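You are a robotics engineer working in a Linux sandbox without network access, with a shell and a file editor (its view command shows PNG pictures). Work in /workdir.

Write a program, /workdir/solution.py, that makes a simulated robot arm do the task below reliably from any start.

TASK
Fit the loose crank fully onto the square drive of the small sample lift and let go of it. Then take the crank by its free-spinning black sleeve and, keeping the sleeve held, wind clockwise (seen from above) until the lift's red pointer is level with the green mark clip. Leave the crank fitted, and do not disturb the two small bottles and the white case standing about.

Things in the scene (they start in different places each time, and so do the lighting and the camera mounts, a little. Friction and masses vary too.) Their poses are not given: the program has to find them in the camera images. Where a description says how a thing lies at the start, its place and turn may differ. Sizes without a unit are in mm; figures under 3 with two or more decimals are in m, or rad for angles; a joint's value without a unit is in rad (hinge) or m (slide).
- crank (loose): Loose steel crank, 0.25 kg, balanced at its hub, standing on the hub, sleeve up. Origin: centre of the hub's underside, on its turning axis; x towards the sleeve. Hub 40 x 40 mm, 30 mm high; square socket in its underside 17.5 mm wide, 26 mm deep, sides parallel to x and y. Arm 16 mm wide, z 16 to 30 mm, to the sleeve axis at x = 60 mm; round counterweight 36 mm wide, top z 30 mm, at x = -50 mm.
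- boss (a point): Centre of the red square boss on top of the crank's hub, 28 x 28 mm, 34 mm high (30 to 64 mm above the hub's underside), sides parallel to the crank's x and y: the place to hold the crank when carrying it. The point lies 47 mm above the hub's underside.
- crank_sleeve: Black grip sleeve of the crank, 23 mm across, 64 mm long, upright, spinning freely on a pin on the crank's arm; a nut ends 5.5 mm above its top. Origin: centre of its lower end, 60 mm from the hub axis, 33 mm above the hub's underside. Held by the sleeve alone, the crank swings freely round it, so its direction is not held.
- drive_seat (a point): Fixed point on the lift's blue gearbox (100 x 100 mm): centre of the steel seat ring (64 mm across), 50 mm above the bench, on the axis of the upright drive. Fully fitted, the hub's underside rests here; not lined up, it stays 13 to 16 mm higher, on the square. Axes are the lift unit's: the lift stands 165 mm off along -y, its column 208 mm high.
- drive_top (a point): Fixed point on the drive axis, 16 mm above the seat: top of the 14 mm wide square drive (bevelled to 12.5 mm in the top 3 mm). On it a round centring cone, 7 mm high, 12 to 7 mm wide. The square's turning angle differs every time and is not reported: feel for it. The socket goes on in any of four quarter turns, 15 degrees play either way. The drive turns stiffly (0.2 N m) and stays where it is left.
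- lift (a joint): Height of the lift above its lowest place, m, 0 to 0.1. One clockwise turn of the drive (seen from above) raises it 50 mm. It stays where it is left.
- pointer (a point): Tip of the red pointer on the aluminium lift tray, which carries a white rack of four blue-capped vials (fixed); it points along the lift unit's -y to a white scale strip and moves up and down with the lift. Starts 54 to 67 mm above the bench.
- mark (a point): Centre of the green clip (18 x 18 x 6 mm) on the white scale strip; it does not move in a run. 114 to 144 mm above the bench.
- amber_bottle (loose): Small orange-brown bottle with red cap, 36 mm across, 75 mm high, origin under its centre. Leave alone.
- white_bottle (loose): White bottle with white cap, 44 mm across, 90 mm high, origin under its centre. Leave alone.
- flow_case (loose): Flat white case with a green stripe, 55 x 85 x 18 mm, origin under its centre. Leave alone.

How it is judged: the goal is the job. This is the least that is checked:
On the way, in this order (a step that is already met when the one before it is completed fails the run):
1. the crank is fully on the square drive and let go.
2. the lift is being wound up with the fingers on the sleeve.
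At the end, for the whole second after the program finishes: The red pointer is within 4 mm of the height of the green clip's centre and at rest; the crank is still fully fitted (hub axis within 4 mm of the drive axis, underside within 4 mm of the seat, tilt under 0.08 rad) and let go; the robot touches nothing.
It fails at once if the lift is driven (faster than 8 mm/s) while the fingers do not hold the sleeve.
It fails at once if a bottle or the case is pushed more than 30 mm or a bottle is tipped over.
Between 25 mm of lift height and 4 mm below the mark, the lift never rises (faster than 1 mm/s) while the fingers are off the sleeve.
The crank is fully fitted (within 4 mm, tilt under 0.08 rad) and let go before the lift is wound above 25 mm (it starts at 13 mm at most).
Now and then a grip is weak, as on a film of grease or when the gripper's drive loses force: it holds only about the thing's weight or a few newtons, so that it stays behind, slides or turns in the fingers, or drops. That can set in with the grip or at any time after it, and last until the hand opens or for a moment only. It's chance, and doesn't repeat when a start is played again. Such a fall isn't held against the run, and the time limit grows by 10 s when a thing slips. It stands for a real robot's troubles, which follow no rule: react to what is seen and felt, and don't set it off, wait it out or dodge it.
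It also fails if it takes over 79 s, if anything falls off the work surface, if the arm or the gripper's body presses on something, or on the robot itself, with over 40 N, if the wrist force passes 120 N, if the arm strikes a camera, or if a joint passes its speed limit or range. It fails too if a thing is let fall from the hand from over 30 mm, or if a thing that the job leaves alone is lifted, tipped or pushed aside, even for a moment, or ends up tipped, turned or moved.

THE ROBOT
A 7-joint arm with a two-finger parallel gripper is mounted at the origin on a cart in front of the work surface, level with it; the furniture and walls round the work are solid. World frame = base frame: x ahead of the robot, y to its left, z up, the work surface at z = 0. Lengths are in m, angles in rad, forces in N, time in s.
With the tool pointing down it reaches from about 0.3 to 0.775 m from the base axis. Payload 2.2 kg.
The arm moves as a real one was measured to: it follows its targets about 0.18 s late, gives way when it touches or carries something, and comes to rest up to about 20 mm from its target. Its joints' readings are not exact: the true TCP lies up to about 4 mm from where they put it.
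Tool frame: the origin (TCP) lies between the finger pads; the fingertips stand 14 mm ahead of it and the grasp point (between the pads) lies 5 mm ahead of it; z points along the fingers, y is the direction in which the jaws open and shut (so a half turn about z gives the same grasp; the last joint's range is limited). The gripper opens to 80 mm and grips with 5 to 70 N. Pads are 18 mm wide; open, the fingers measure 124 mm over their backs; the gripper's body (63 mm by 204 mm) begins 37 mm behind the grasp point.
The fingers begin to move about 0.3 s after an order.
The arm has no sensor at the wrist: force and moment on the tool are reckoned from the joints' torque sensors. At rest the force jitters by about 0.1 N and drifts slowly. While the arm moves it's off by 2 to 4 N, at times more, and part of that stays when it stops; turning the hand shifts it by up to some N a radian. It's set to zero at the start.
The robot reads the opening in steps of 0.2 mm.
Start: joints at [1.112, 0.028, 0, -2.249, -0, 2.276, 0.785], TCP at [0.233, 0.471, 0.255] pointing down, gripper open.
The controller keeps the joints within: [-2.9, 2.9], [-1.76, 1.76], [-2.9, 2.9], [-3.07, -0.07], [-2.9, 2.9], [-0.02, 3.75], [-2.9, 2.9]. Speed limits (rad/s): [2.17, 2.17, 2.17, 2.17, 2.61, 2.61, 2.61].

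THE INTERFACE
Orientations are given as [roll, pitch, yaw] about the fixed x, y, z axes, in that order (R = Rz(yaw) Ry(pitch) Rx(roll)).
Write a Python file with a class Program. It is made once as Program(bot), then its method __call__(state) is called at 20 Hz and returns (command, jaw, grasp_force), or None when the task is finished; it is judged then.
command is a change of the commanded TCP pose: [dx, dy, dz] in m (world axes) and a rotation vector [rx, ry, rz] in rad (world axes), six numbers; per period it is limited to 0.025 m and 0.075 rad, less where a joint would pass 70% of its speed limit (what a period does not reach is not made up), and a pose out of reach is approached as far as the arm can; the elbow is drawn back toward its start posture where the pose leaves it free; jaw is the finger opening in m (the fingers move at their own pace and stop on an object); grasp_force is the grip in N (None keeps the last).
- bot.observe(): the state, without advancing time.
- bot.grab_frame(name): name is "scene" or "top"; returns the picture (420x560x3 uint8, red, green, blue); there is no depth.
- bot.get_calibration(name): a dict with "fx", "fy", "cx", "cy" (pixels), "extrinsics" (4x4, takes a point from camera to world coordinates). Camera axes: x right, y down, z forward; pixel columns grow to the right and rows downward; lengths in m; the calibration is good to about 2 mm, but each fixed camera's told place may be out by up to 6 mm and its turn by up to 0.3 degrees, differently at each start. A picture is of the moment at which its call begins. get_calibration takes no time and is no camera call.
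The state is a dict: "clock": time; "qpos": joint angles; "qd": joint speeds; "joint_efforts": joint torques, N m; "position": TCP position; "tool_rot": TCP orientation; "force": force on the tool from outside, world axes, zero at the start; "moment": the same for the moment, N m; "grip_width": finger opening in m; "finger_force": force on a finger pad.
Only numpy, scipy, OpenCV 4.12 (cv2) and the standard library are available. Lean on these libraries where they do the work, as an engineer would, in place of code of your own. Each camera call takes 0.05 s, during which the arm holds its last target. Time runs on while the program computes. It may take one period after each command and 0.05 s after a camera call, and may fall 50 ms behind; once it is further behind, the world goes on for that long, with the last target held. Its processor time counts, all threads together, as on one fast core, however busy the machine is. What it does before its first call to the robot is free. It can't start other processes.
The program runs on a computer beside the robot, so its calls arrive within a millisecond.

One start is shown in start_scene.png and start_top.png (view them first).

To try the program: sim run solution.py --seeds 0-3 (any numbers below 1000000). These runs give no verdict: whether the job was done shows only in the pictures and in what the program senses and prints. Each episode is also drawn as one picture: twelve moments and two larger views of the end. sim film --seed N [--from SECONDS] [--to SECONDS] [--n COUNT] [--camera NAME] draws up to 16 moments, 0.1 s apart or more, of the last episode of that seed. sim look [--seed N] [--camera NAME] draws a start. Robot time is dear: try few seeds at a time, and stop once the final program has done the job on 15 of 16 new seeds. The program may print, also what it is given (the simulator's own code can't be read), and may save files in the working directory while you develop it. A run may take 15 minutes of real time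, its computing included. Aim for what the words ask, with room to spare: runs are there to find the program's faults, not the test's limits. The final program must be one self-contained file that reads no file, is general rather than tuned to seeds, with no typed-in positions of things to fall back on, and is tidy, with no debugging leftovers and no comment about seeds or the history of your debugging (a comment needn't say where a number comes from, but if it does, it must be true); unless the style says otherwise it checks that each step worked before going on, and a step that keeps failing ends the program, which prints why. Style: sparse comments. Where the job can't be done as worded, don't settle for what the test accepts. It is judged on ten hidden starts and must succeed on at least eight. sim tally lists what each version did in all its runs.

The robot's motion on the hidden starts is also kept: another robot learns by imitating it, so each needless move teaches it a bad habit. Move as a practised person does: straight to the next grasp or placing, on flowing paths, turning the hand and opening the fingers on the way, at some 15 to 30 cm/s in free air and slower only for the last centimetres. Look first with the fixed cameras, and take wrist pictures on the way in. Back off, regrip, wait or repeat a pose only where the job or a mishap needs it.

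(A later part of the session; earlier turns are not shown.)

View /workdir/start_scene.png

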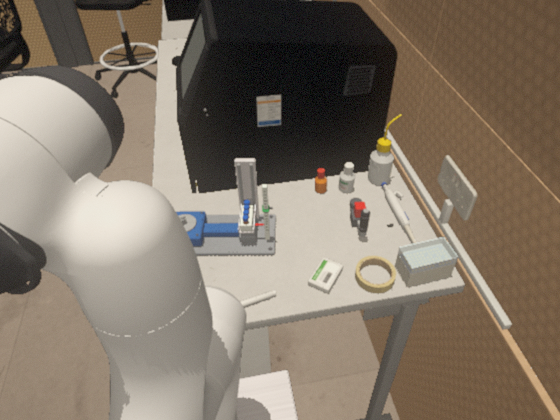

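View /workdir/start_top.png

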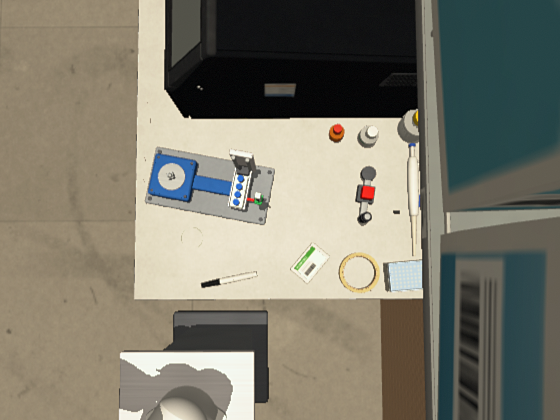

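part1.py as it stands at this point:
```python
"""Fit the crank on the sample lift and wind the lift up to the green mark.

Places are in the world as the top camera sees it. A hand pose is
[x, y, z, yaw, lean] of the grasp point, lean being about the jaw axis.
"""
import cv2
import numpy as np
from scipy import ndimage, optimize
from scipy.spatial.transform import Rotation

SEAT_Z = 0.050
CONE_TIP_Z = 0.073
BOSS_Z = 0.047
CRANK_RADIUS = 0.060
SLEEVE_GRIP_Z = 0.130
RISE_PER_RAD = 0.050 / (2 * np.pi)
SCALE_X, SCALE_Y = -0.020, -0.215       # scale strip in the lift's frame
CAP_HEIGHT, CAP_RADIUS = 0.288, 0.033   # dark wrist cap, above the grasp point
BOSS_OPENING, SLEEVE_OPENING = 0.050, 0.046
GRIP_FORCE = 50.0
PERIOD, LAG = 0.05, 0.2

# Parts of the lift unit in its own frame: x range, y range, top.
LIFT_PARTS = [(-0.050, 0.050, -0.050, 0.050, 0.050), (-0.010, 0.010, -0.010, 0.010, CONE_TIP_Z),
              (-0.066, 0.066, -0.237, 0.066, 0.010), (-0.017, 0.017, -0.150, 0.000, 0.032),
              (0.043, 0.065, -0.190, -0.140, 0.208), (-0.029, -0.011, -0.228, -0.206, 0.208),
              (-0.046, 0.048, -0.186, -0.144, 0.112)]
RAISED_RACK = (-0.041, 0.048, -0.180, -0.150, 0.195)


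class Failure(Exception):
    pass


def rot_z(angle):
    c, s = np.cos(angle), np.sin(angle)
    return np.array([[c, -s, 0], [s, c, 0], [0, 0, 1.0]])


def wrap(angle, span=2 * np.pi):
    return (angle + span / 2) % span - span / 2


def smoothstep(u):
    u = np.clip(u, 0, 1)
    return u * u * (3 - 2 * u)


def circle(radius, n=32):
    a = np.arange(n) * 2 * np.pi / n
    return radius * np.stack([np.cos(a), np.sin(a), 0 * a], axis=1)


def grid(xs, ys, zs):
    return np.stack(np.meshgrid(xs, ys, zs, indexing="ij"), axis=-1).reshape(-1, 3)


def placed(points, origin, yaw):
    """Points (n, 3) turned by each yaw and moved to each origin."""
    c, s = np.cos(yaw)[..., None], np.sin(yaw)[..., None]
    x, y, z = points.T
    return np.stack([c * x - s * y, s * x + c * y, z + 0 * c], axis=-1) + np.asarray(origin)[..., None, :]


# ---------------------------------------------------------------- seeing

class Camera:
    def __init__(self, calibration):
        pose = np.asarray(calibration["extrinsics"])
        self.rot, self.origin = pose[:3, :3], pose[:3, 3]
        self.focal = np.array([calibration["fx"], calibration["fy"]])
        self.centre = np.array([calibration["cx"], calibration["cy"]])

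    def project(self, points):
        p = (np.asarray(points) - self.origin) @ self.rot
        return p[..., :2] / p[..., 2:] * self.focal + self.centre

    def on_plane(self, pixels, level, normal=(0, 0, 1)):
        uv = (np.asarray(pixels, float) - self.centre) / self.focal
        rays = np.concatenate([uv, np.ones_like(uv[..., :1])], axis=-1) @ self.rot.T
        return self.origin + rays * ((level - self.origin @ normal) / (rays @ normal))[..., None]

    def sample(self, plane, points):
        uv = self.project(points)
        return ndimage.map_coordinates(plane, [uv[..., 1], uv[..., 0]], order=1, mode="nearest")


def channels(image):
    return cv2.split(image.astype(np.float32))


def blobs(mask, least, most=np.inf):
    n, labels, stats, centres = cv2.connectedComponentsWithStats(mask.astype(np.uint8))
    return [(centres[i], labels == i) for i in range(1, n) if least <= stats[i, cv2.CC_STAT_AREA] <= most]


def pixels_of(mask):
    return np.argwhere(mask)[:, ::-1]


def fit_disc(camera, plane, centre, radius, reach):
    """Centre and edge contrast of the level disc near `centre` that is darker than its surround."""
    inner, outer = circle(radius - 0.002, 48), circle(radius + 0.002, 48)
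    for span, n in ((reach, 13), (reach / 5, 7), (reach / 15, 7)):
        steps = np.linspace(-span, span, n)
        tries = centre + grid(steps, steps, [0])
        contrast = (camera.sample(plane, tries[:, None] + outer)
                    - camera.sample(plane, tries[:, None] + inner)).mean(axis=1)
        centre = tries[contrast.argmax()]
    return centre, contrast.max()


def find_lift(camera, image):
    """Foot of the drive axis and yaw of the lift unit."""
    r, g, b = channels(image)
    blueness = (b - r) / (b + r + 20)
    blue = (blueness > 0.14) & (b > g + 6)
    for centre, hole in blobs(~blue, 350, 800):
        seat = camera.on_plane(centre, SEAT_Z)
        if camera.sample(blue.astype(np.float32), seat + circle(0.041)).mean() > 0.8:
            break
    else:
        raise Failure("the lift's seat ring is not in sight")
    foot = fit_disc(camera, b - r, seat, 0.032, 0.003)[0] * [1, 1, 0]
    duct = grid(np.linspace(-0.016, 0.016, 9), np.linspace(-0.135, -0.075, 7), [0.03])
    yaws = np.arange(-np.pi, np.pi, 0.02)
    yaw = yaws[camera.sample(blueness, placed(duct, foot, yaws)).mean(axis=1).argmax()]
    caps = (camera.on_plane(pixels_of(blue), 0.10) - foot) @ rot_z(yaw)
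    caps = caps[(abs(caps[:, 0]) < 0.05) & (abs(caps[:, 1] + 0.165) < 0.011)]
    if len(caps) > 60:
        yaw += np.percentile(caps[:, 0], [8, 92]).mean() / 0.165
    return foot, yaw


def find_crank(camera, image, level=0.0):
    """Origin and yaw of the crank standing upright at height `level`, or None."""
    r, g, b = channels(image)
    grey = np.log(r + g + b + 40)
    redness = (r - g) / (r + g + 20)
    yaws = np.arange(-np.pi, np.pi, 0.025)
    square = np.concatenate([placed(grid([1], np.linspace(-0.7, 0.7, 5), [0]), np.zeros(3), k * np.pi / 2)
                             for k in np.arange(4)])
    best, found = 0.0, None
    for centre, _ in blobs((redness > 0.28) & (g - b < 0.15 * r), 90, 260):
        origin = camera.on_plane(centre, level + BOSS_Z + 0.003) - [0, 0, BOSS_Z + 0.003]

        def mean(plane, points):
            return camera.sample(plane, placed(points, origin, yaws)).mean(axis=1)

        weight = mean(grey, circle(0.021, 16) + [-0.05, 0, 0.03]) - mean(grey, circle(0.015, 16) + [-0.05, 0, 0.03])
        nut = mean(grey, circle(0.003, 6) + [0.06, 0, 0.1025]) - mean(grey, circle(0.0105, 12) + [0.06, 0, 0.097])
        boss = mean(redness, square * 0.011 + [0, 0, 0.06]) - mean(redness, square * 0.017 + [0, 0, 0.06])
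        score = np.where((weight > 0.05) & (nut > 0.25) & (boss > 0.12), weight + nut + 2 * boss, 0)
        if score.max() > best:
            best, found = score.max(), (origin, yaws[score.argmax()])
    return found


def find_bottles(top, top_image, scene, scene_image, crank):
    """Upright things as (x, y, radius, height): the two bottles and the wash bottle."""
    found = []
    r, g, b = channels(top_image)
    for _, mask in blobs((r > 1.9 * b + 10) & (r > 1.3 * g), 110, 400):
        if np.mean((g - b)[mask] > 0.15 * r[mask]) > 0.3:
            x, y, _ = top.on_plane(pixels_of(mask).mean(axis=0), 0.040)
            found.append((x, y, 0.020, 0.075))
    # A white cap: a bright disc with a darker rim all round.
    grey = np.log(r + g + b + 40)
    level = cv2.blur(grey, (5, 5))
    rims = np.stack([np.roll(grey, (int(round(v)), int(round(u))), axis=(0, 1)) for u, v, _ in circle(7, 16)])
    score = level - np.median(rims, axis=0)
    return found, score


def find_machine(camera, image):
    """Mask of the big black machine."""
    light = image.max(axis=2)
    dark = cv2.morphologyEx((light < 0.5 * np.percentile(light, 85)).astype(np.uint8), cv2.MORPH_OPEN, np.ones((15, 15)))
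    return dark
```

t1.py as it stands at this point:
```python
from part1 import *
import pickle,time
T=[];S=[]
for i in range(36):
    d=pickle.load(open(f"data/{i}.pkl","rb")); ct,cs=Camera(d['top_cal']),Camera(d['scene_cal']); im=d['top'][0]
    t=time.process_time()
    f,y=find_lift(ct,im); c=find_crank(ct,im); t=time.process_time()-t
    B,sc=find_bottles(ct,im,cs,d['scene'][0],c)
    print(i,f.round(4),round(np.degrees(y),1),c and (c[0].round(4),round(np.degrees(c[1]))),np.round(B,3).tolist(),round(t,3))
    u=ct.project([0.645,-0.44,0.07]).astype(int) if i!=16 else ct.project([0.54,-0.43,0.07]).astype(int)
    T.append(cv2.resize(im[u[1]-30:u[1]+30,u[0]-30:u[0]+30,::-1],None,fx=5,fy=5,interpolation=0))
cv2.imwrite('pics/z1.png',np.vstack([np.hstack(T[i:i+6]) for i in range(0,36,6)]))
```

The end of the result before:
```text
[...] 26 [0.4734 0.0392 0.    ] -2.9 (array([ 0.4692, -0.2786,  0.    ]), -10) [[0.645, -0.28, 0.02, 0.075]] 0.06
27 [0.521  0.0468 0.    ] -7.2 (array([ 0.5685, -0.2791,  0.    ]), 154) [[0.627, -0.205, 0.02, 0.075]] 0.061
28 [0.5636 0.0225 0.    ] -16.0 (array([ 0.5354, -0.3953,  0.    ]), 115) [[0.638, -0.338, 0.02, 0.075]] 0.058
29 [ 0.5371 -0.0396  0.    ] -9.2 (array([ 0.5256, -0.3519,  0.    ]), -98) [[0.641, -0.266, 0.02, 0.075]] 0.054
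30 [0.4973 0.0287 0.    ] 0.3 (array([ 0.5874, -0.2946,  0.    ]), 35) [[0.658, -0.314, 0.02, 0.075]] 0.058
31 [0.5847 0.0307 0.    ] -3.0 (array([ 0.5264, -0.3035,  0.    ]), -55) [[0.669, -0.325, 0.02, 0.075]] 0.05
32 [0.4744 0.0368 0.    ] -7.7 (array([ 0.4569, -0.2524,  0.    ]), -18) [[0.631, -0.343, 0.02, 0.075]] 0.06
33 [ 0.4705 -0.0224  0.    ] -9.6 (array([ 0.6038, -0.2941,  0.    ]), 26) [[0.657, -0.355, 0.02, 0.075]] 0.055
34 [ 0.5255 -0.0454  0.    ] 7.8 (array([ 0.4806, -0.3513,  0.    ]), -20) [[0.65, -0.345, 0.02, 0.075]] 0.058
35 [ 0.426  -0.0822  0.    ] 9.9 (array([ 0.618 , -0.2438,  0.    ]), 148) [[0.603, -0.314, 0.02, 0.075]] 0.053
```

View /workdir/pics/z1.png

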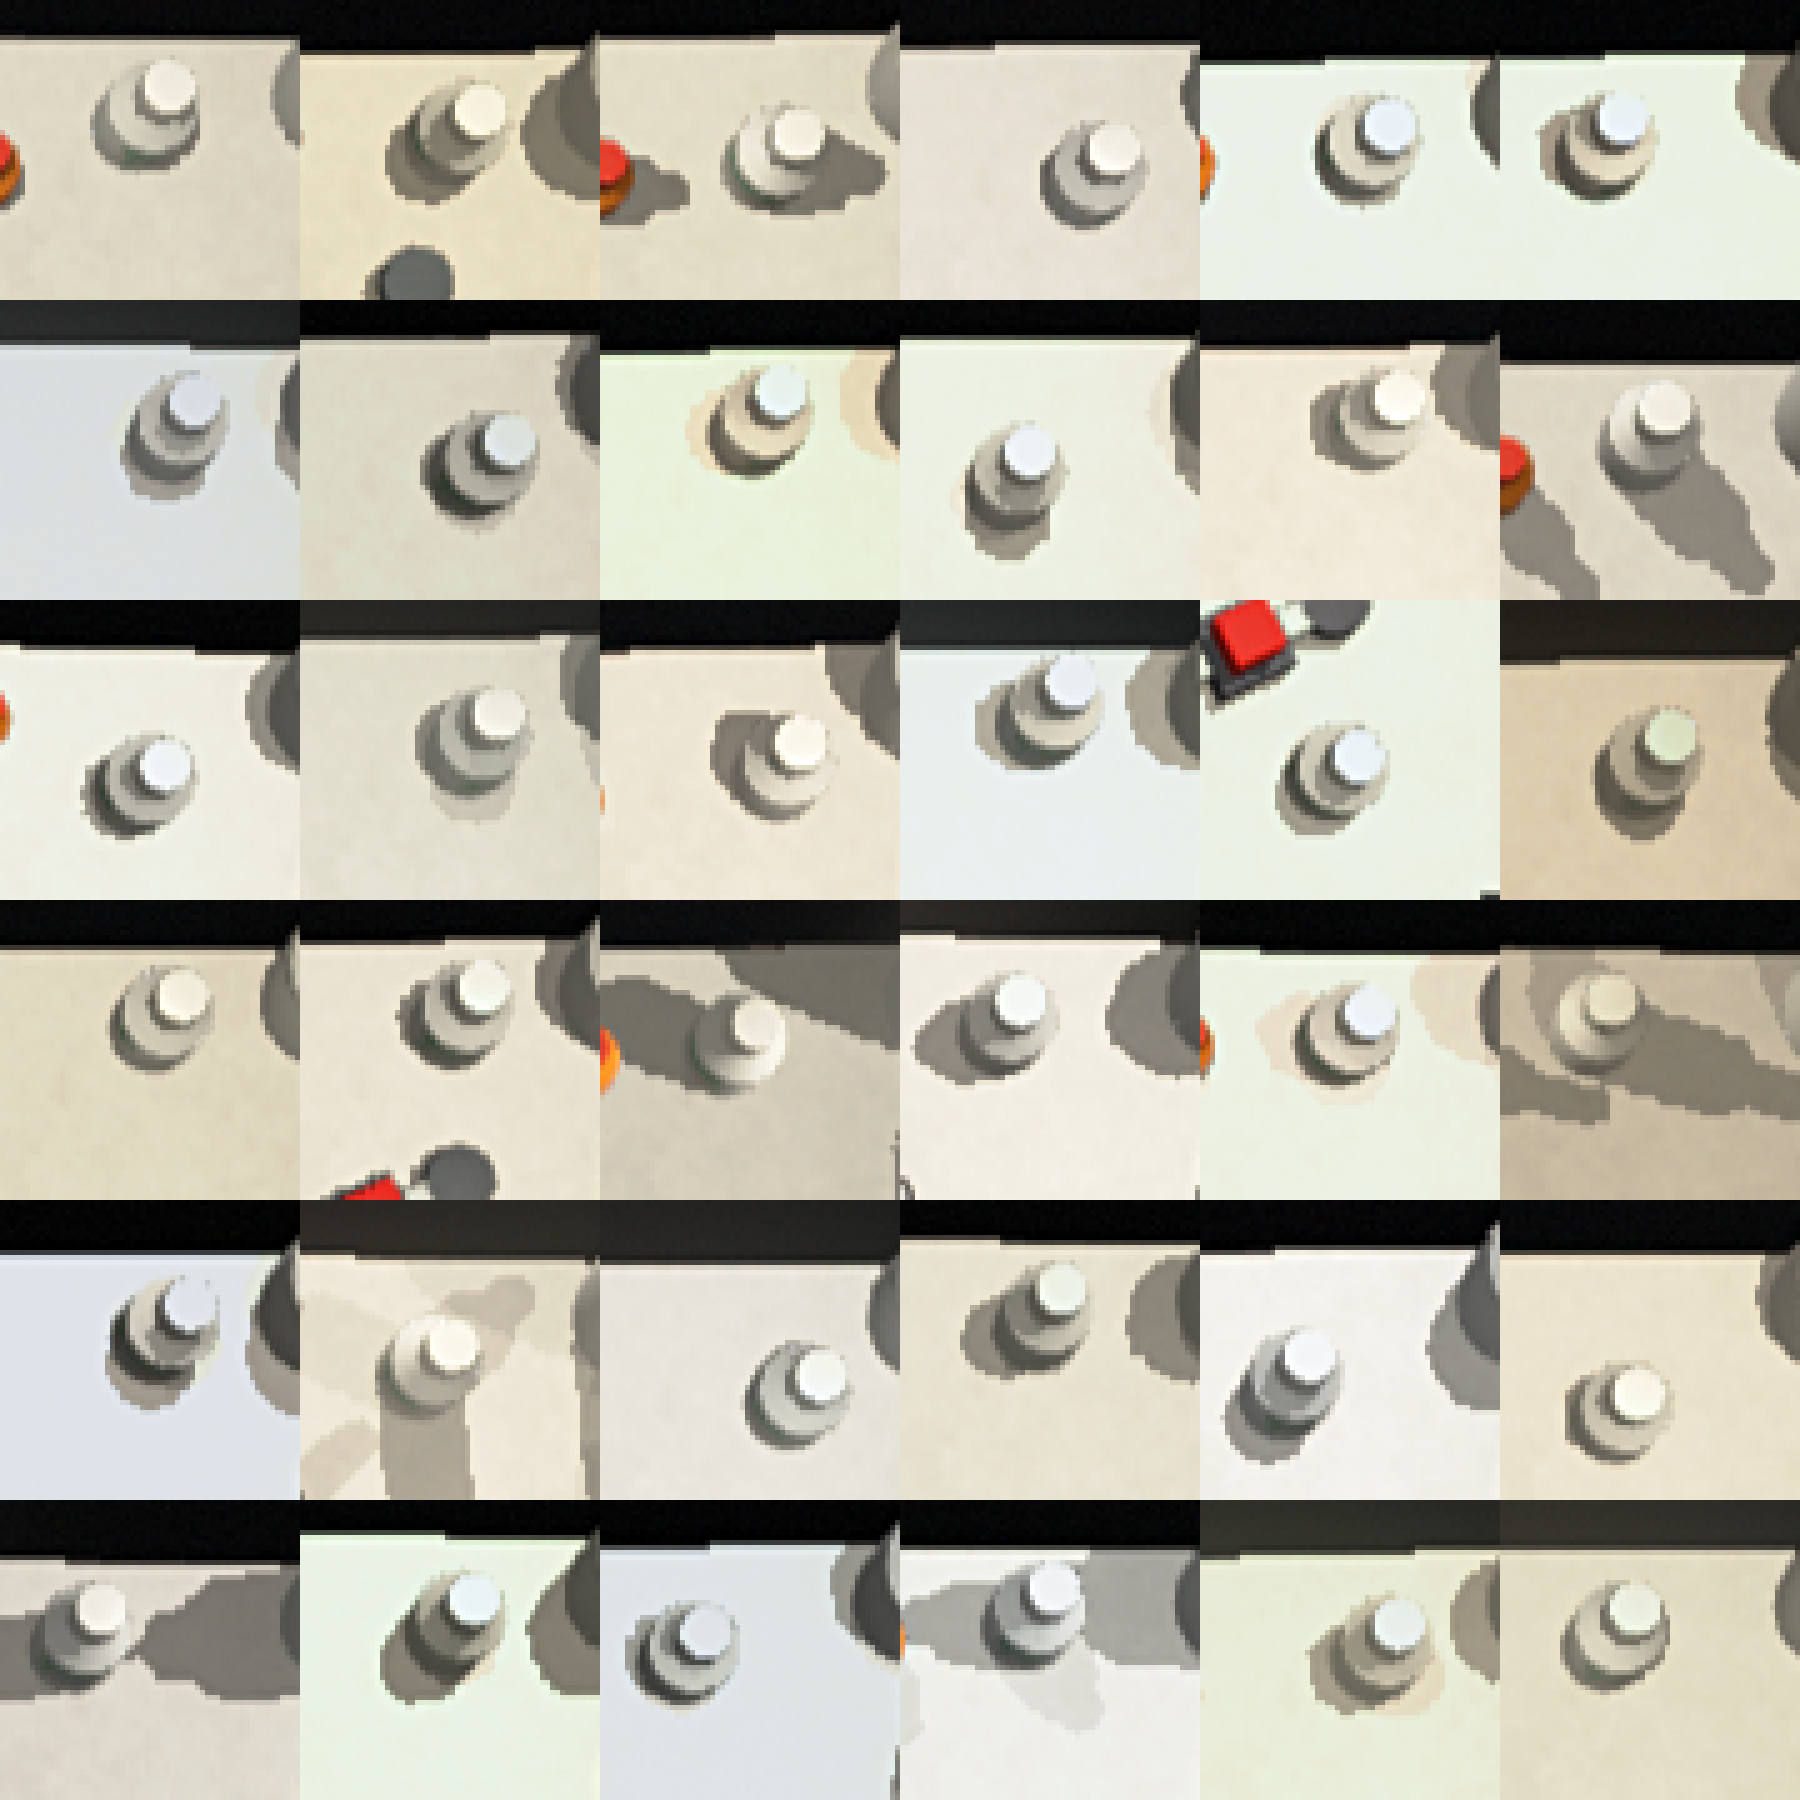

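```bash
cd /workdir; python3 - <<'E'
s=open('part1.py').read()
s=s[:s.index('def find_bottles')]
s=s.replace("yaw += np.percentile(caps[:, 0], [8, 92]).mean() / 0.165","yaw += (np.percentile(caps[:, 0], [8, 92]).mean() - VIALS_X) / 0.165")
s=s.replace("CAP_HEIGHT, CAP","VIALS_X = -0.0067                       # middle of the row of vials in that frame\nCAP_HEIGHT, CAP")
s+='''def find_amber_bottle(camera, image):
    r, g, b = channels(image)
    return [camera.on_plane(centre, 0.040)[:2] for centre, mask in blobs((r > 1.9 * b + 10) & (r > 1.3 * g), 110, 400)
            if np.mean((g - b)[mask] > 0.15 * r[mask]) > 0.3]


def find_white_bottle(camera, image, near, others):
    """The best bright round cap within reach of `near` that is none of `others`."""
    grey = cv2.GaussianBlur(image.astype(np.float32).mean(axis=2), (0, 0), 0.6)
    gx, gy = cv2.Sobel(grey, -1, 1, 0), cv2.Sobel(grey, -1, 0, 1)
    size = np.hypot(gx, gy) + 15
    v, u = np.mgrid[-8:9, -8:9].astype(np.float32)
    distance = np.hypot(u, v) + 1e-6
    rim = np.exp(-(distance - 0.012 * camera.focal[0] / (camera.origin[2] - 0.09)) ** 2)
    rim /= rim.sum() * distance
    score = -cv2.filter2D(gx / size, -1, rim * u) - cv2.filter2D(gy / size, -1, rim * v)
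    score -= 0.5 * cv2.blur(1 - 15 / size, (3, 3))
    peaks = pixels_of((score > 0.2) & (score == cv2.dilate(score, np.ones((7, 7)))))
    for peak in sorted(peaks, key=lambda p: -score[p[1], p[0]]):
        place = camera.on_plane(peak, 0.09)
        if np.linalg.norm(place[:2] - near[:2]) < 0.35 and others.clearance(place * [1, 1, 0]) > 0.015:
            return [place[:2]]
    return []


def find_wash_bottle(camera, image):
    r, g, b = channels(image)
    return [camera.on_plane(centre, 0.133)[:2] for centre, _ in blobs((b < 0.4 * g) & (g > 0.8 * r) & (g > 80), 70, 400)]


def find_machine(camera, image):
    """Points covered by the big black machine both at bench level and at hand height."""
    light = image.max(axis=2)
    dark = cv2.morphologyEx(np.uint8(light < 0.45 * np.percentile(light, 85)), cv2.MORPH_OPEN, np.ones((15, 15)))
    cells = grid(MAP_X, MAP_Y, [0])
    covered = (camera.sample(dark.astype(np.float32), cells) > 0.5) & (camera.sample(dark, cells + [0, 0, 0.2]) > 0)
    parts = [mask for _, mask in blobs(covered.reshape(len(MAP_X), -1), 2000)]
    return max(parts, key=np.sum) if parts else np.zeros((len(MAP_X), len(MAP_Y)), bool)


class Gauge:
    """Reads the heights of the clip and the pointer from the scene camera."""

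    def __init__(self, camera, images, foot, yaw):
        self.camera, self.foot, self.axes = camera, foot, rot_z(yaw)
        image = np.mean(images, axis=0)
        self.window = self.pixels_round_scale()
        self.face = self.on_face(self.window)
        self.mark_y, self.mark_z = self.find_mark(image)
        self.background = 0.0
        self.start_z = self.pointer_z(image, self.mark_z - 0.070, 0.030)
        if self.start_z is None:
            raise Failure("the pointer is not in sight")
        self.background = np.where(self.face[..., 1] > self.start_z + 0.009, self.redness(image).clip(0), 0)

    def to_pixels(self, points):
        return self.camera.project(points @ self.axes.T + self.foot)

    def on_face(self, pixels):
        """Where pixels meet the upright plane through pointer and scale, as (y, z) of the lift's frame."""
        normal = self.axes[:, 0]
        points = self.camera.on_plane(pixels, self.foot @ normal + SCALE_X, normal)
        return ((points - self.foot) @ self.axes)[..., 1:]

    def pixels_round_scale(self):
        corners = self.to_pixels(grid([SCALE_X], SCALE_Y + np.array([-0.04, 0.06]), [0.02, 0.18]))
        (u0, v0), (u1, v1) = corners.min(axis=0).astype(int), corners.max(axis=0).astype(int)
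        return np.stack(np.meshgrid(np.arange(u0, u1), np.arange(v0, v1)), axis=-1)

    def crop(self, image):
        return channels(image[self.window[..., 1], self.window[..., 0]])

    def redness(self, image):
        r, g, b = self.crop(image)
        return r - g - 1.5 * (g - b).clip(0)

    def find_mark(self, image):
        r, g, b = self.crop(image)
        green = g - (r + b) / 2
        green -= np.median(green)
        y, z = np.moveaxis(self.face, -1, 0)
        near = (abs(y - SCALE_Y) < 0.028) & (abs(z - 0.125) < 0.042)
        smooth = np.where(near, cv2.blur(green, (3, 3)), 0)
        if smooth.max() < 15:
            raise Failure("the green clip is not in sight")
        peak = np.unravel_index(smooth.argmax(), smooth.shape)
        near = (abs(y - y[peak]) < 0.022) & (abs(z - z[peak]) < 0.028)
        seen = np.average(self.face[near], axis=0, weights=(green[near] - 0.15 * smooth.max()).clip(0))
        centre = np.array([SCALE_X, SCALE_Y, seen[1] + 0.004])
        return centre[1:] + seen - self.on_face(self.clip_centroid(centre))

    def clip_centroid(self, centre):
        """Centroid of the clip's picture; the strip hides its far side."""
        zoom, half = 16, 160
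        middle = self.to_pixels(centre)
        canvas = np.zeros((2 * half, 2 * half), np.uint8)
        for width, zs, shade in ((0.009, [-0.003, 0.003], 4), (0.009, [0.003], 5), (0.006, [0.003, 0.05], 0)):
            corners = self.to_pixels(centre + grid([-width, width], [-width, width], zs))
            cv2.fillConvexPoly(canvas, cv2.convexHull(np.int32(np.round((corners - middle) * zoom + half))), shade)
        return middle + (np.array(ndimage.center_of_mass(canvas))[::-1] - half) / zoom

    def pointer_z(self, image, guess, reach):
        y, z = np.moveaxis(self.face, -1, 0)
        red = self.redness(image) - self.background
        lane = abs(y - self.mark_y - 0.020) < 0.007
        smooth = np.where(lane & (abs(z - guess) < reach), cv2.blur(red, (3, 1)), 0)
        if smooth.max() < 45:
            return None
        peak = np.unravel_index(smooth.argmax(), smooth.shape)
        near = lane & (abs(z - z[peak]) < 0.011)
        weights = (red[near] - 0.2 * smooth.max()).clip(0)
        height = np.average(z[near], weights=weights)
        spread = np.sqrt(np.average((z[near] - height) ** 2, weights=weights))
        return height if spread < 0.0042 and np.count_nonzero(weights) >= 7 else None


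# ---------------------------------------------------------------- planning

def hand_points(opening, lean):
    """Points on the underside and flanks of the hand, about the grasp point."""
    ys = np.linspace(-0.102, 0.102, 25)
    body = grid(np.linspace(-1, 1, 5), ys, [0.037])
    flanks = grid([-1, 1], ys, [0.055, 0.075, 0.100])
    points = np.concatenate([body, flanks])
    points[:, 0] *= np.interp(abs(points[:, 1]), [0.03, 0.102], [0.0315, 0.024])
    side = opening / 2
    tips = grid([-0.009, 0.009], [-side - 0.010, -side, side, side + 0.010], [-0.009])
    backs = grid([-0.011, 0.011], [-side - 0.022, side + 0.022], [0.012])
    wrist = np.concatenate([circle(0.048, 16) + [0, 0, z] for z in (0.11, 0.15)])
    return Rotation.from_euler("y", lean).apply(np.concatenate([points, tips, backs, wrist]))


def crank_points(sleeve_side):
    """Points on the underside of the crank, about its origin."""
    arm = grid([-0.04, -0.03, 0.03, 0.045, 0.06, 0.072], [-0.011, 0.011], [0.016])
    weight = circle(0.018, 10) + [-0.05, 0, 0.012]
    return np.concatenate([grid([-0.02, 0, 0.02], [-0.02, 0, 0.02], [0]), arm, weight]) * [sleeve_side, 1, 1]


class Obstacles:
    """Things standing on the bench, each kept as a map of the distance to its footprint, by height."""

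    def __init__(self):
        self.cells = grid(MAP_X, MAP_Y, [0]).astype(np.float32)
        self.maps = {}

    def copy(self):
        twin = copy.copy(self)
        twin.maps = dict(self.maps)
        return twin

    def add(self, distance, top):
        self.maps[top] = np.minimum(self.maps.get(top, np.inf), distance.astype(np.float32))

    def add_box(self, origin, yaw, box):
        x0, x1, y0, y1, top = box
        x, y, _ = ((self.cells - np.float32(origin)) @ np.float32(rot_z(yaw))).T
        dx, dy = np.maximum(x0 - x, x - x1), np.maximum(y0 - y, y - y1)
        self.add(np.hypot(dx.clip(0), dy.clip(0)) + np.maximum(dx, dy).clip(None, 0), top)

    def add_post(self, place, radius, top):
        self.add(np.hypot(self.cells[:, 0] - place[0], self.cells[:, 1] - place[1]) - radius, top)

    def add_mask(self, mask, top):
        inside = np.uint8(mask)
        distance = cv2.distanceTransform(1 - inside, cv2.DIST_L2, 5) - cv2.distanceTransform(inside, cv2.DIST_L2, 5)
        self.add((distance.ravel().clip(-1e3, 1e3) - 2) * MAP_STEP, top)

    @staticmethod
    def index(points):
        i = np.rint((points[..., 0] - MAP_X[0]) / MAP_STEP).astype(int).clip(0, len(MAP_X) - 1)
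        j = np.rint((points[..., 1] - MAP_Y[0]) / MAP_STEP).astype(int).clip(0, len(MAP_Y) - 1)
        return i * len(MAP_Y) + j

    def clearance(self, points):
        index = self.index(points)
        return np.min([np.maximum(m[index], points[..., 2] - top) for top, m in self.maps.items()], axis=0)

    def rise_needed(self, points, margin):
        """How far each set of points must be raised to pass over all that lies within `margin`."""
        index = self.index(points)
        tops = np.max([np.where(m[index] < margin[..., None], top, -1.0) for top, m in self.maps.items()], axis=0)
        return (tops - points[..., 2]).max(axis=-1)


def last_joint(place, yaw):
    return np.arctan2(place[1], place[0]) + np.pi / 4 - yaw


def plan_grasp(obstacles, origin, crank_yaw, from_yaw, next_yaw):
    """Hand pose on the boss, and the side of the hand on which the sleeve is."""
    options = [(crank_yaw + k * np.pi, 1 - 2 * (k % 2)) for k in range(-2, 3)]
    yaw, side = min((o for o in options if abs(last_joint(origin, o[0])) < 2.5),
                    key=lambda o: abs(o[0] - from_yaw) + abs(wrap(o[0] - next_yaw, np.pi)))
    best = None
    for lean in np.radians([0, 5, -5, -10, -15, -20, -25, -30, -35, -40, -45]) * side:
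        points = hand_points(BOSS_OPENING, lean)
        for height in BOSS_Z + np.array([0, 0.004, 0.008]):
            place = origin + [0, 0, height]
            clear = obstacles.clearance(placed(points, place, yaw)).min()
            score = min(clear, 0.012) - 0.006 * abs(lean) - 0.2 * (height - BOSS_Z)
            if best is None or score > best[0]:
                best = score, clear, np.array([*place, yaw, lean])
    if best[1] < 0.002:
        raise Failure("there is no room for the hand at the crank")
    return best[2], side


def plan_transfer(obstacles, points, start, end, floor, bows):
    """Path between two hand poses, no lower than `floor` on the way and bowed round tall things where that pays."""
    u = np.linspace(0, 1, 41)[:, None]
    span = end - start
    across = np.array([-span[1], span[0]]) / max(np.linalg.norm(span[:2]), 1e-6)
    best = None
    for first, second in bows:
        path = start + u * span
        path[:, :2] += 3 * u * (1 - u) * ((1 - u) * first + u * second) * across
        path[:, 3:] = start[3:] + smoothstep((u - 0.1) / 0.8) * span[3:]
        along = np.r_[0, np.cumsum(np.linalg.norm(np.diff(path[:, :2], axis=0), axis=1))]
        margin = np.minimum(0.002 + 0.4 * np.minimum(along, along[-1] - along), 0.025)
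        need = obstacles.rise_needed(placed(points, path[:, :3] * [1, 1, 0], path[:, 3]), margin) + 0.018
        need = np.maximum(need, np.interp(u[:, 0], [0, 1], floor))
        need = (need - 0.9 * (abs(along[:, None] - along) - 0.015).clip(0)).max(axis=1)
        path[:, 2] = np.minimum(np.maximum.accumulate(need), np.maximum.accumulate(need[::-1])[::-1])
        path = np.vstack([start, path, end])
        cost = np.linalg.norm(np.diff(path[:, :3], axis=0), axis=1).sum() + 2 * (path[:, 2].max() + path[:, 2].mean())
        cost += 50 * max(0, INNER_REACH - path[:, 0].min()) if (first or second) else 0
        if best is None or cost < best[0]:
            best = cost, path
    return best[1]


def plan_winding(obstacles, foot):
    """Hand yaw as mean + sway * sin(crank angle + phase); it sways only where room is short."""
    n = 72
    angles = np.arange(n) * 2 * np.pi / n
    crank_angles = angles[::2]
    places = foot + circle(CRANK_RADIUS, n // 2) + [0, 0, SLEEVE_GRIP_Z]
    points = hand_points(0.023, 0)
    points = points[points[:, 2] == 0.037]
    room = obstacles.clearance(placed(points, places[:, None], angles[:n // 2])).min(axis=-1)
    options = grid(angles[:n // 2], np.radians(np.arange(0, 46, 5)), angles[::3])
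    yaws = options[:, :1] + options[:, 1:2] * np.sin(crank_angles + options[:, 2:])
    clear = room[np.arange(n // 2), np.rint(yaws / angles[1]).astype(int) % (n // 2)].min(axis=1)
    score = np.minimum(clear, 0.016) + 0.05 * np.minimum(clear, 0.03) - 0.008 * options[:, 1]
    return options[score.argmax()], clear[score.argmax()]


def timed(path, speeds, ease, turn_speed=1.2):
    """Poses at equal short time steps along a path, with speed changes and corners eased."""
    steps = np.diff(path, axis=0)
    durations = np.maximum(np.linalg.norm(steps[:, :3], axis=1) / speeds, np.linalg.norm(steps[:, 3:], axis=1) / turn_speed)
    knots = np.r_[0, np.cumsum(durations + 1e-6)]
    times = np.arange(-ease / 2, knots[-1] + ease / 2 + FINE_STEP, FINE_STEP)
    poses = np.stack([np.interp(times, knots, column) for column in path.T], axis=1)
    window = np.hanning(2 * int(ease / FINE_STEP / 2) + 1)
    return ndimage.convolve1d(poses, window / window.sum(), axis=0, mode="nearest")
'''
s=s.replace("PERIOD, LAG = 0.05, 0.2\n","""PERIOD, FINE_STEP, LAG = 0.05, 0.01, 0.2
INNER_REACH = 0.335
MAP_STEP = 0.002
MAP_X, MAP_Y = np.arange(0.2, 0.8, MAP_STEP), np.arange(-0.62, 0.26, MAP_STEP)
""").replace("import cv2\n","import copy\n\nimport cv2\n").replace("import ndimage, optimize","import ndimage")
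open('part1.py','w').write(s)
E
cat > t1.py <<'E'
from part1 import *
import pickle,time,sys
T=[];S=[];G=[]
BOWS=[(a,b) for a in (0,.08,.16,.24) for b in (0,.08,.16,.24)]
for i in range(36):
    d=pickle.load(open(f"data/{i}.pkl","rb")); ct,cs=Camera(d['top_cal']),Camera(d['scene_cal']); im=d['top'][0]
    t0=time.process_time()
    f,y=find_lift(ct,im); c=find_crank(ct,im)
    ob=Obstacles()
    for b in LIFT_PARTS: ob.add_box(f,y,b)
    M=find_machine(ct,im); ob.add_mask(M,0.6)
    A=find_amber_bottle(ct,im)
    for p in A: ob.add_post(p,.02,.075)
    W=find_wash_bottle(cs,d['scene'][0])
    for p in W: ob.add_post(p,.04,.2)
    o2=ob.copy(); o2.add_box(*c,(-.068,.072,-.02,.02,.103))
    Wh=find_white_bottle(ct,im,c[0],o2)
    for p in Wh: ob.add_post(p,.022,.075); ob.add_post(p,.014,.09)
    g=Gauge(cs,d['scene'],f,y)
    t1=time.process_time()
    o2=ob.copy(); o2.add_box(f,y,RAISED_RACK)
    w,wc=plan_winding(o2,f)
    try: gp,side=plan_grasp(ob,*c,1.11,w[0])
    except Failure as e: print(i,e); continue
    pts=np.vstack([hand_points(.028,gp[4]),crank_points(side)-[0,0,gp[2]]])
    end=np.r_[f[:2],CONE_TIP_Z+gp[2]+.012,gp[3]+wrap(w[0]+.3-gp[3],np.pi),gp[4]]
    path=plan_transfer(ob,pts,gp,end,[gp[2]+.045]*2,BOWS)
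    cl=ob.clearance(placed(hand_points(BOSS_OPENING,gp[4]),gp[:3],gp[3])).min()
    t2=time.process_time()
    print(i,'wash',np.round(W,2).tolist(),'white',np.round(Wh,3).tolist(),'mark %.1f %.1f ptr %.1f'%(g.mark_y*1e3,g.mark_z*1e3,g.start_z*1e3),'wind',np.degrees(w).round(),round(wc*1e3),'grasp',gp[2].round(3),np.degrees(gp[3:]).round(),round(cl*1e3),'zmax',path[:,2].max().round(3),'t %.2f %.2f'%(t1-t0,t2-t1))
    o=cv2.resize(im[...,::-1],None,fx=1.5,fy=1.5)
    P=lambda p:tuple((ct.project(p)*1.5).astype(int).tolist())
    for q in path: cv2.circle(o,P(q[:3]*[1,1,0]),2,(255,0,0) if q[2]<.16 else (0,0,255),-1)
    for q in placed(hand_points(BOSS_OPENING,gp[4]),gp[:3],gp[3])[:125]: cv2.circle(o,P(q),1,(0,160,0),-1)
    for q in Wh: cv2.circle(o,P([*q,.09]),9,(255,0,255),1)
    e=M&~ndimage.binary_erosion(M)
    for a,b in np.argwhere(e)[::3]: cv2.circle(o,P([MAP_X[a],MAP_Y[b],0]),1,(0,255,255),-1)
    cv2.putText(o,str(i),(230,440),0,.7,(0,0,255),2)
    T.append(o[130:450,210:630])
T+=[0*T[0]]*(-len(T)%5)
cv2.imwrite('pics/z1.png',np.vstack([np.hstack(T[i:i+5]) for i in range(0,len(T),5)]))
E
python3 t1.py
```

View /workdir/pics/z1.png

```text
0 wash [[0.67, -0.54]] white [[0.672, -0.446]] mark -221.8 124.2 ptr 54.8 wind [90.  0.  0.] 36 grasp 0.047 [84.  0.] 45 zmax 0.189 t 1.16 0.52
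1 wash [[0.7, -0.55]] white [[0.66, -0.45]] mark -222.4 129.0 ptr 63.2 wind [125.   0.   0.] 30 grasp 0.047 [-3. -0.] 38 zmax 0.189 t 0.83 0.56
2 wash [[0.69, -0.54]] white [[0.651, -0.461]] mark -210.8 123.5 ptr 51.6 wind [65.  0.  0.] 37 grasp 0.047 [46.  0.] 57 zmax 0.257 t 0.87 0.51
3 wash [[0.68, -0.54]] white [[0.645, -0.466]] mark -207.0 139.4 ptr 59.6 wind [135.   5.  75.] 14 grasp 0.047 [149.   0.] 45 zmax 0.138 t 0.90 0.51
4 wash [[0.68, -0.54]] white [[0.282, -0.525]] mark -213.3 128.5 ptr 67.5 wind [60.  0.  0.] 30 grasp 0.047 [ 19. -25.] 13 zmax 0.273 t 0.88 0.49
5 wash [[0.68, -0.54]] white [[0.287, -0.525]] mark -212.1 128.0 ptr 60.5 wind [120.   0.   0.] 16 grasp 0.047 [13. -0.] 50 zmax 0.138 t 0.83 0.45
6 wash [[0.69, -0.54]] white [[0.353, -0.596]] mark -210.0 138.4 ptr 73.6 wind [115.   0.   0.] 29 grasp 0.047 [39. -0.] 42 zmax 0.138 t 0.71 0.49
7 wash [[0.67, -0.54]] white [[0.648, -0.463]] mark -217.1 120.1 ptr 54.6 wind [85.  0.  0.] 31 grasp 0.047 [54. -0.] 65 zmax 0.161 t 0.96 0.51
8 wash [[0.69, -0.54]] white [[0.288, -0.541]] mark -214.1 132.3 ptr 74.1 wind [130.   0.   0.] 18 grasp 0.047 [-8.  0.] 34 zmax 0.138 t 0.84 0.51
9 wash [[0.67, -0.53]] white [[0.643, -0.426]] mark -215.1 108.9 ptr 58.3 wind [125.   5.  90.] 16 grasp 0.047 [104.   0.] 24 zmax 0.189 t 0.87 0.52
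10 wash [[0.7, -0.55]] white [[0.667, -0.459]] mark -215.2 121.1 ptr 65.7 wind [105.   0.   0.] 31 grasp 0.047 [-25.  -0.] 56 zmax 0.189 t 0.85 0.49
11 wash [[0.68, -0.54]] white [[0.662, -0.443]] mark -212.1 142.9 ptr 58.8 wind [60.  0.  0.] 32 grasp 0.047 [ 46. -35.] 14 zmax 0.273 t 0.82 0.51
12 wash [[0.68, -0.54]] white [[0.635, -0.442]] mark -221.9 121.6 ptr 62.6 wind [65.  0.  0.] 33 grasp 0.047 [132.   0.] 55 zmax 0.273 t 0.88 0.52
13 wash [[0.68, -0.54]] white [[0.661, -0.456]] mark -220.0 117.5 ptr 55.9 wind [115.   0.   0.] 32 grasp 0.047 [35.  0.] 80 zmax 0.138 t 0.80 0.49
14 wash [[0.68, -0.53]] white [[0.645, -0.458]] mark -216.5 131.6 ptr 65.8 wind [125.   0.   0.] 35 grasp 0.055 [ 31. -35.] 3 zmax 0.265 t 0.77 0.50
15 wash [[0.69, -0.55]] white [[0.677, -0.447]] mark -222.9 115.9 ptr 60.8 wind [ 35.  20. 225.] 16 grasp 0.047 [-21.  -0.] 40 zmax 0.189 t 0.87 0.52
16 wash [[0.67, -0.53]] white [[0.537, -0.429]] mark -209.7 113.9 ptr 63.2 wind [ 50.  20. 240.] 19 grasp 0.055 [115.   5.] 3 zmax 0.281 t 0.89 0.52
17 wash [[0.68, -0.53]] white [[0.65, -0.444]] mark -212.1 132.0 ptr 73.6 wind [110.   0.   0.] 33 grasp 0.047 [79. -0.] 6 zmax 0.189 t 0.89 0.51
18 wash [[0.67, -0.54]] white [[0.382, -0.596]] mark -222.1 126.5 ptr 60.2 wind [110.   0.   0.] 35 grasp 0.047 [119.   0.] 99 zmax 0.138 t 0.82 0.52
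19 wash [[0.69, -0.55]] white [[0.672, -0.45]] mark -222.0 122.5 ptr 48.6 wind [135.   5.  60.] 19 grasp 0.051 [115.   0.] 13 zmax 0.189 t 0.89 0.51
20 wash [[0.7, -0.56]] white [[0.678, -0.416]] mark -215.6 119.1 ptr 64.7 wind [135.  25.  75.] 5 grasp 0.047 [153.  -0.] 50 zmax 0.138 t 0.81 0.50
21 wash [[0.69, -0.54]] white [[0.667, -0.42]] mark -223.1 148.5 ptr 68.9 wind [110.   0.   0.] 18 grasp 0.047 [53.  0.] 23 zmax 0.189 t 0.89 0.51
22 wash [[0.66, -0.53]] white [[0.286, -0.524]] mark -213.5 134.3 ptr 50.6 wind [140.  10.  45.] 9 grasp 0.047 [19.  0.] 15 zmax 0.138 t 0.87 0.50
23 wash [[0.68, -0.54]] white [[0.339, -0.319]] mark -212.3 132.9 ptr 60.2 wind [ 40.  45. 240.] 16 grasp 0.047 [141.   0.] 22 zmax 0.189 t 0.93 0.53
24 wash [[0.67, -0.53]] white [[0.579, -0.519]] mark -219.0 131.8 ptr 63.6 wind [75.  0.  0.] 34 grasp 0.051 [125.   0.] 13 zmax 0.189 t 0.90 0.52
25 there is no room for the hand at the crank
26 wash [[0.67, -0.53]] white [[0.633, -0.468]] mark -211.3 138.2 ptr 60.0 wind [75.  0.  0.] 35 grasp 0.047 [-10.   5.] 4 zmax 0.257 t 1.03 0.51
27 wash [[0.69, -0.54]] white [[0.675, -0.441]] mark -210.0 130.6 ptr 61.1 wind [70.  0.  0.] 33 grasp 0.051 [-26.  -0.] 13 zmax 0.214 t 0.91 0.52
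28 wash [[0.66, -0.53]] white [[0.643, -0.417]] mark -219.1 117.1 ptr 49.6 wind [ 40.  20. 240.] 20 grasp 0.051 [115.   0.] 13 zmax 0.189 t 0.85 0.51
29 wash [[0.71, -0.56]] white [[0.623, -0.428]] mark -220.8 125.0 ptr 69.8 wind [ 55.  10. 255.] 18 grasp 0.047 [82. -0.] 16 zmax 0.261 t 0.79 0.50
30 wash [[0.68, -0.54]] white [[0.663, -0.411]] mark -210.5 146.6 ptr 73.7 wind [75.  0.  0.] 30 grasp 0.051 [35.  0.] 13 zmax 0.261 t 0.89 0.53
31 wash [[0.68, -0.54]] white [[0.297, -0.429]] mark -219.2 109.4 ptr 58.2 wind [125.   5.  90.] 13 grasp 0.047 [125.  -0.] 38 zmax 0.189 t 0.90 0.51
32 there is no room for the hand at the crank
33 wash [[0.67, -0.55]] white [[0.677, -0.44]] mark -223.2 122.2 ptr 60.8 wind [70.  0.  0.] 38 grasp 0.051 [26.  0.] 12 zmax 0.277 t 0.97 0.52
34 wash [[0.68, -0.54]] white [[0.656, -0.456]] mark -206.8 120.1 ptr 69.5 wind [130.   0.   0.] 26 grasp 0.047 [-20. -25.] 14 zmax 0.138 t 0.75 0.52
35 wash [[0.7, -0.56]] white [[0.664, -0.428]] mark -225.3 114.6 ptr 57.4 wind [90.  0.  0.] 37 grasp 0.047 [148.   5.] 6 zmax 0.273 t 0.80 0.52
```

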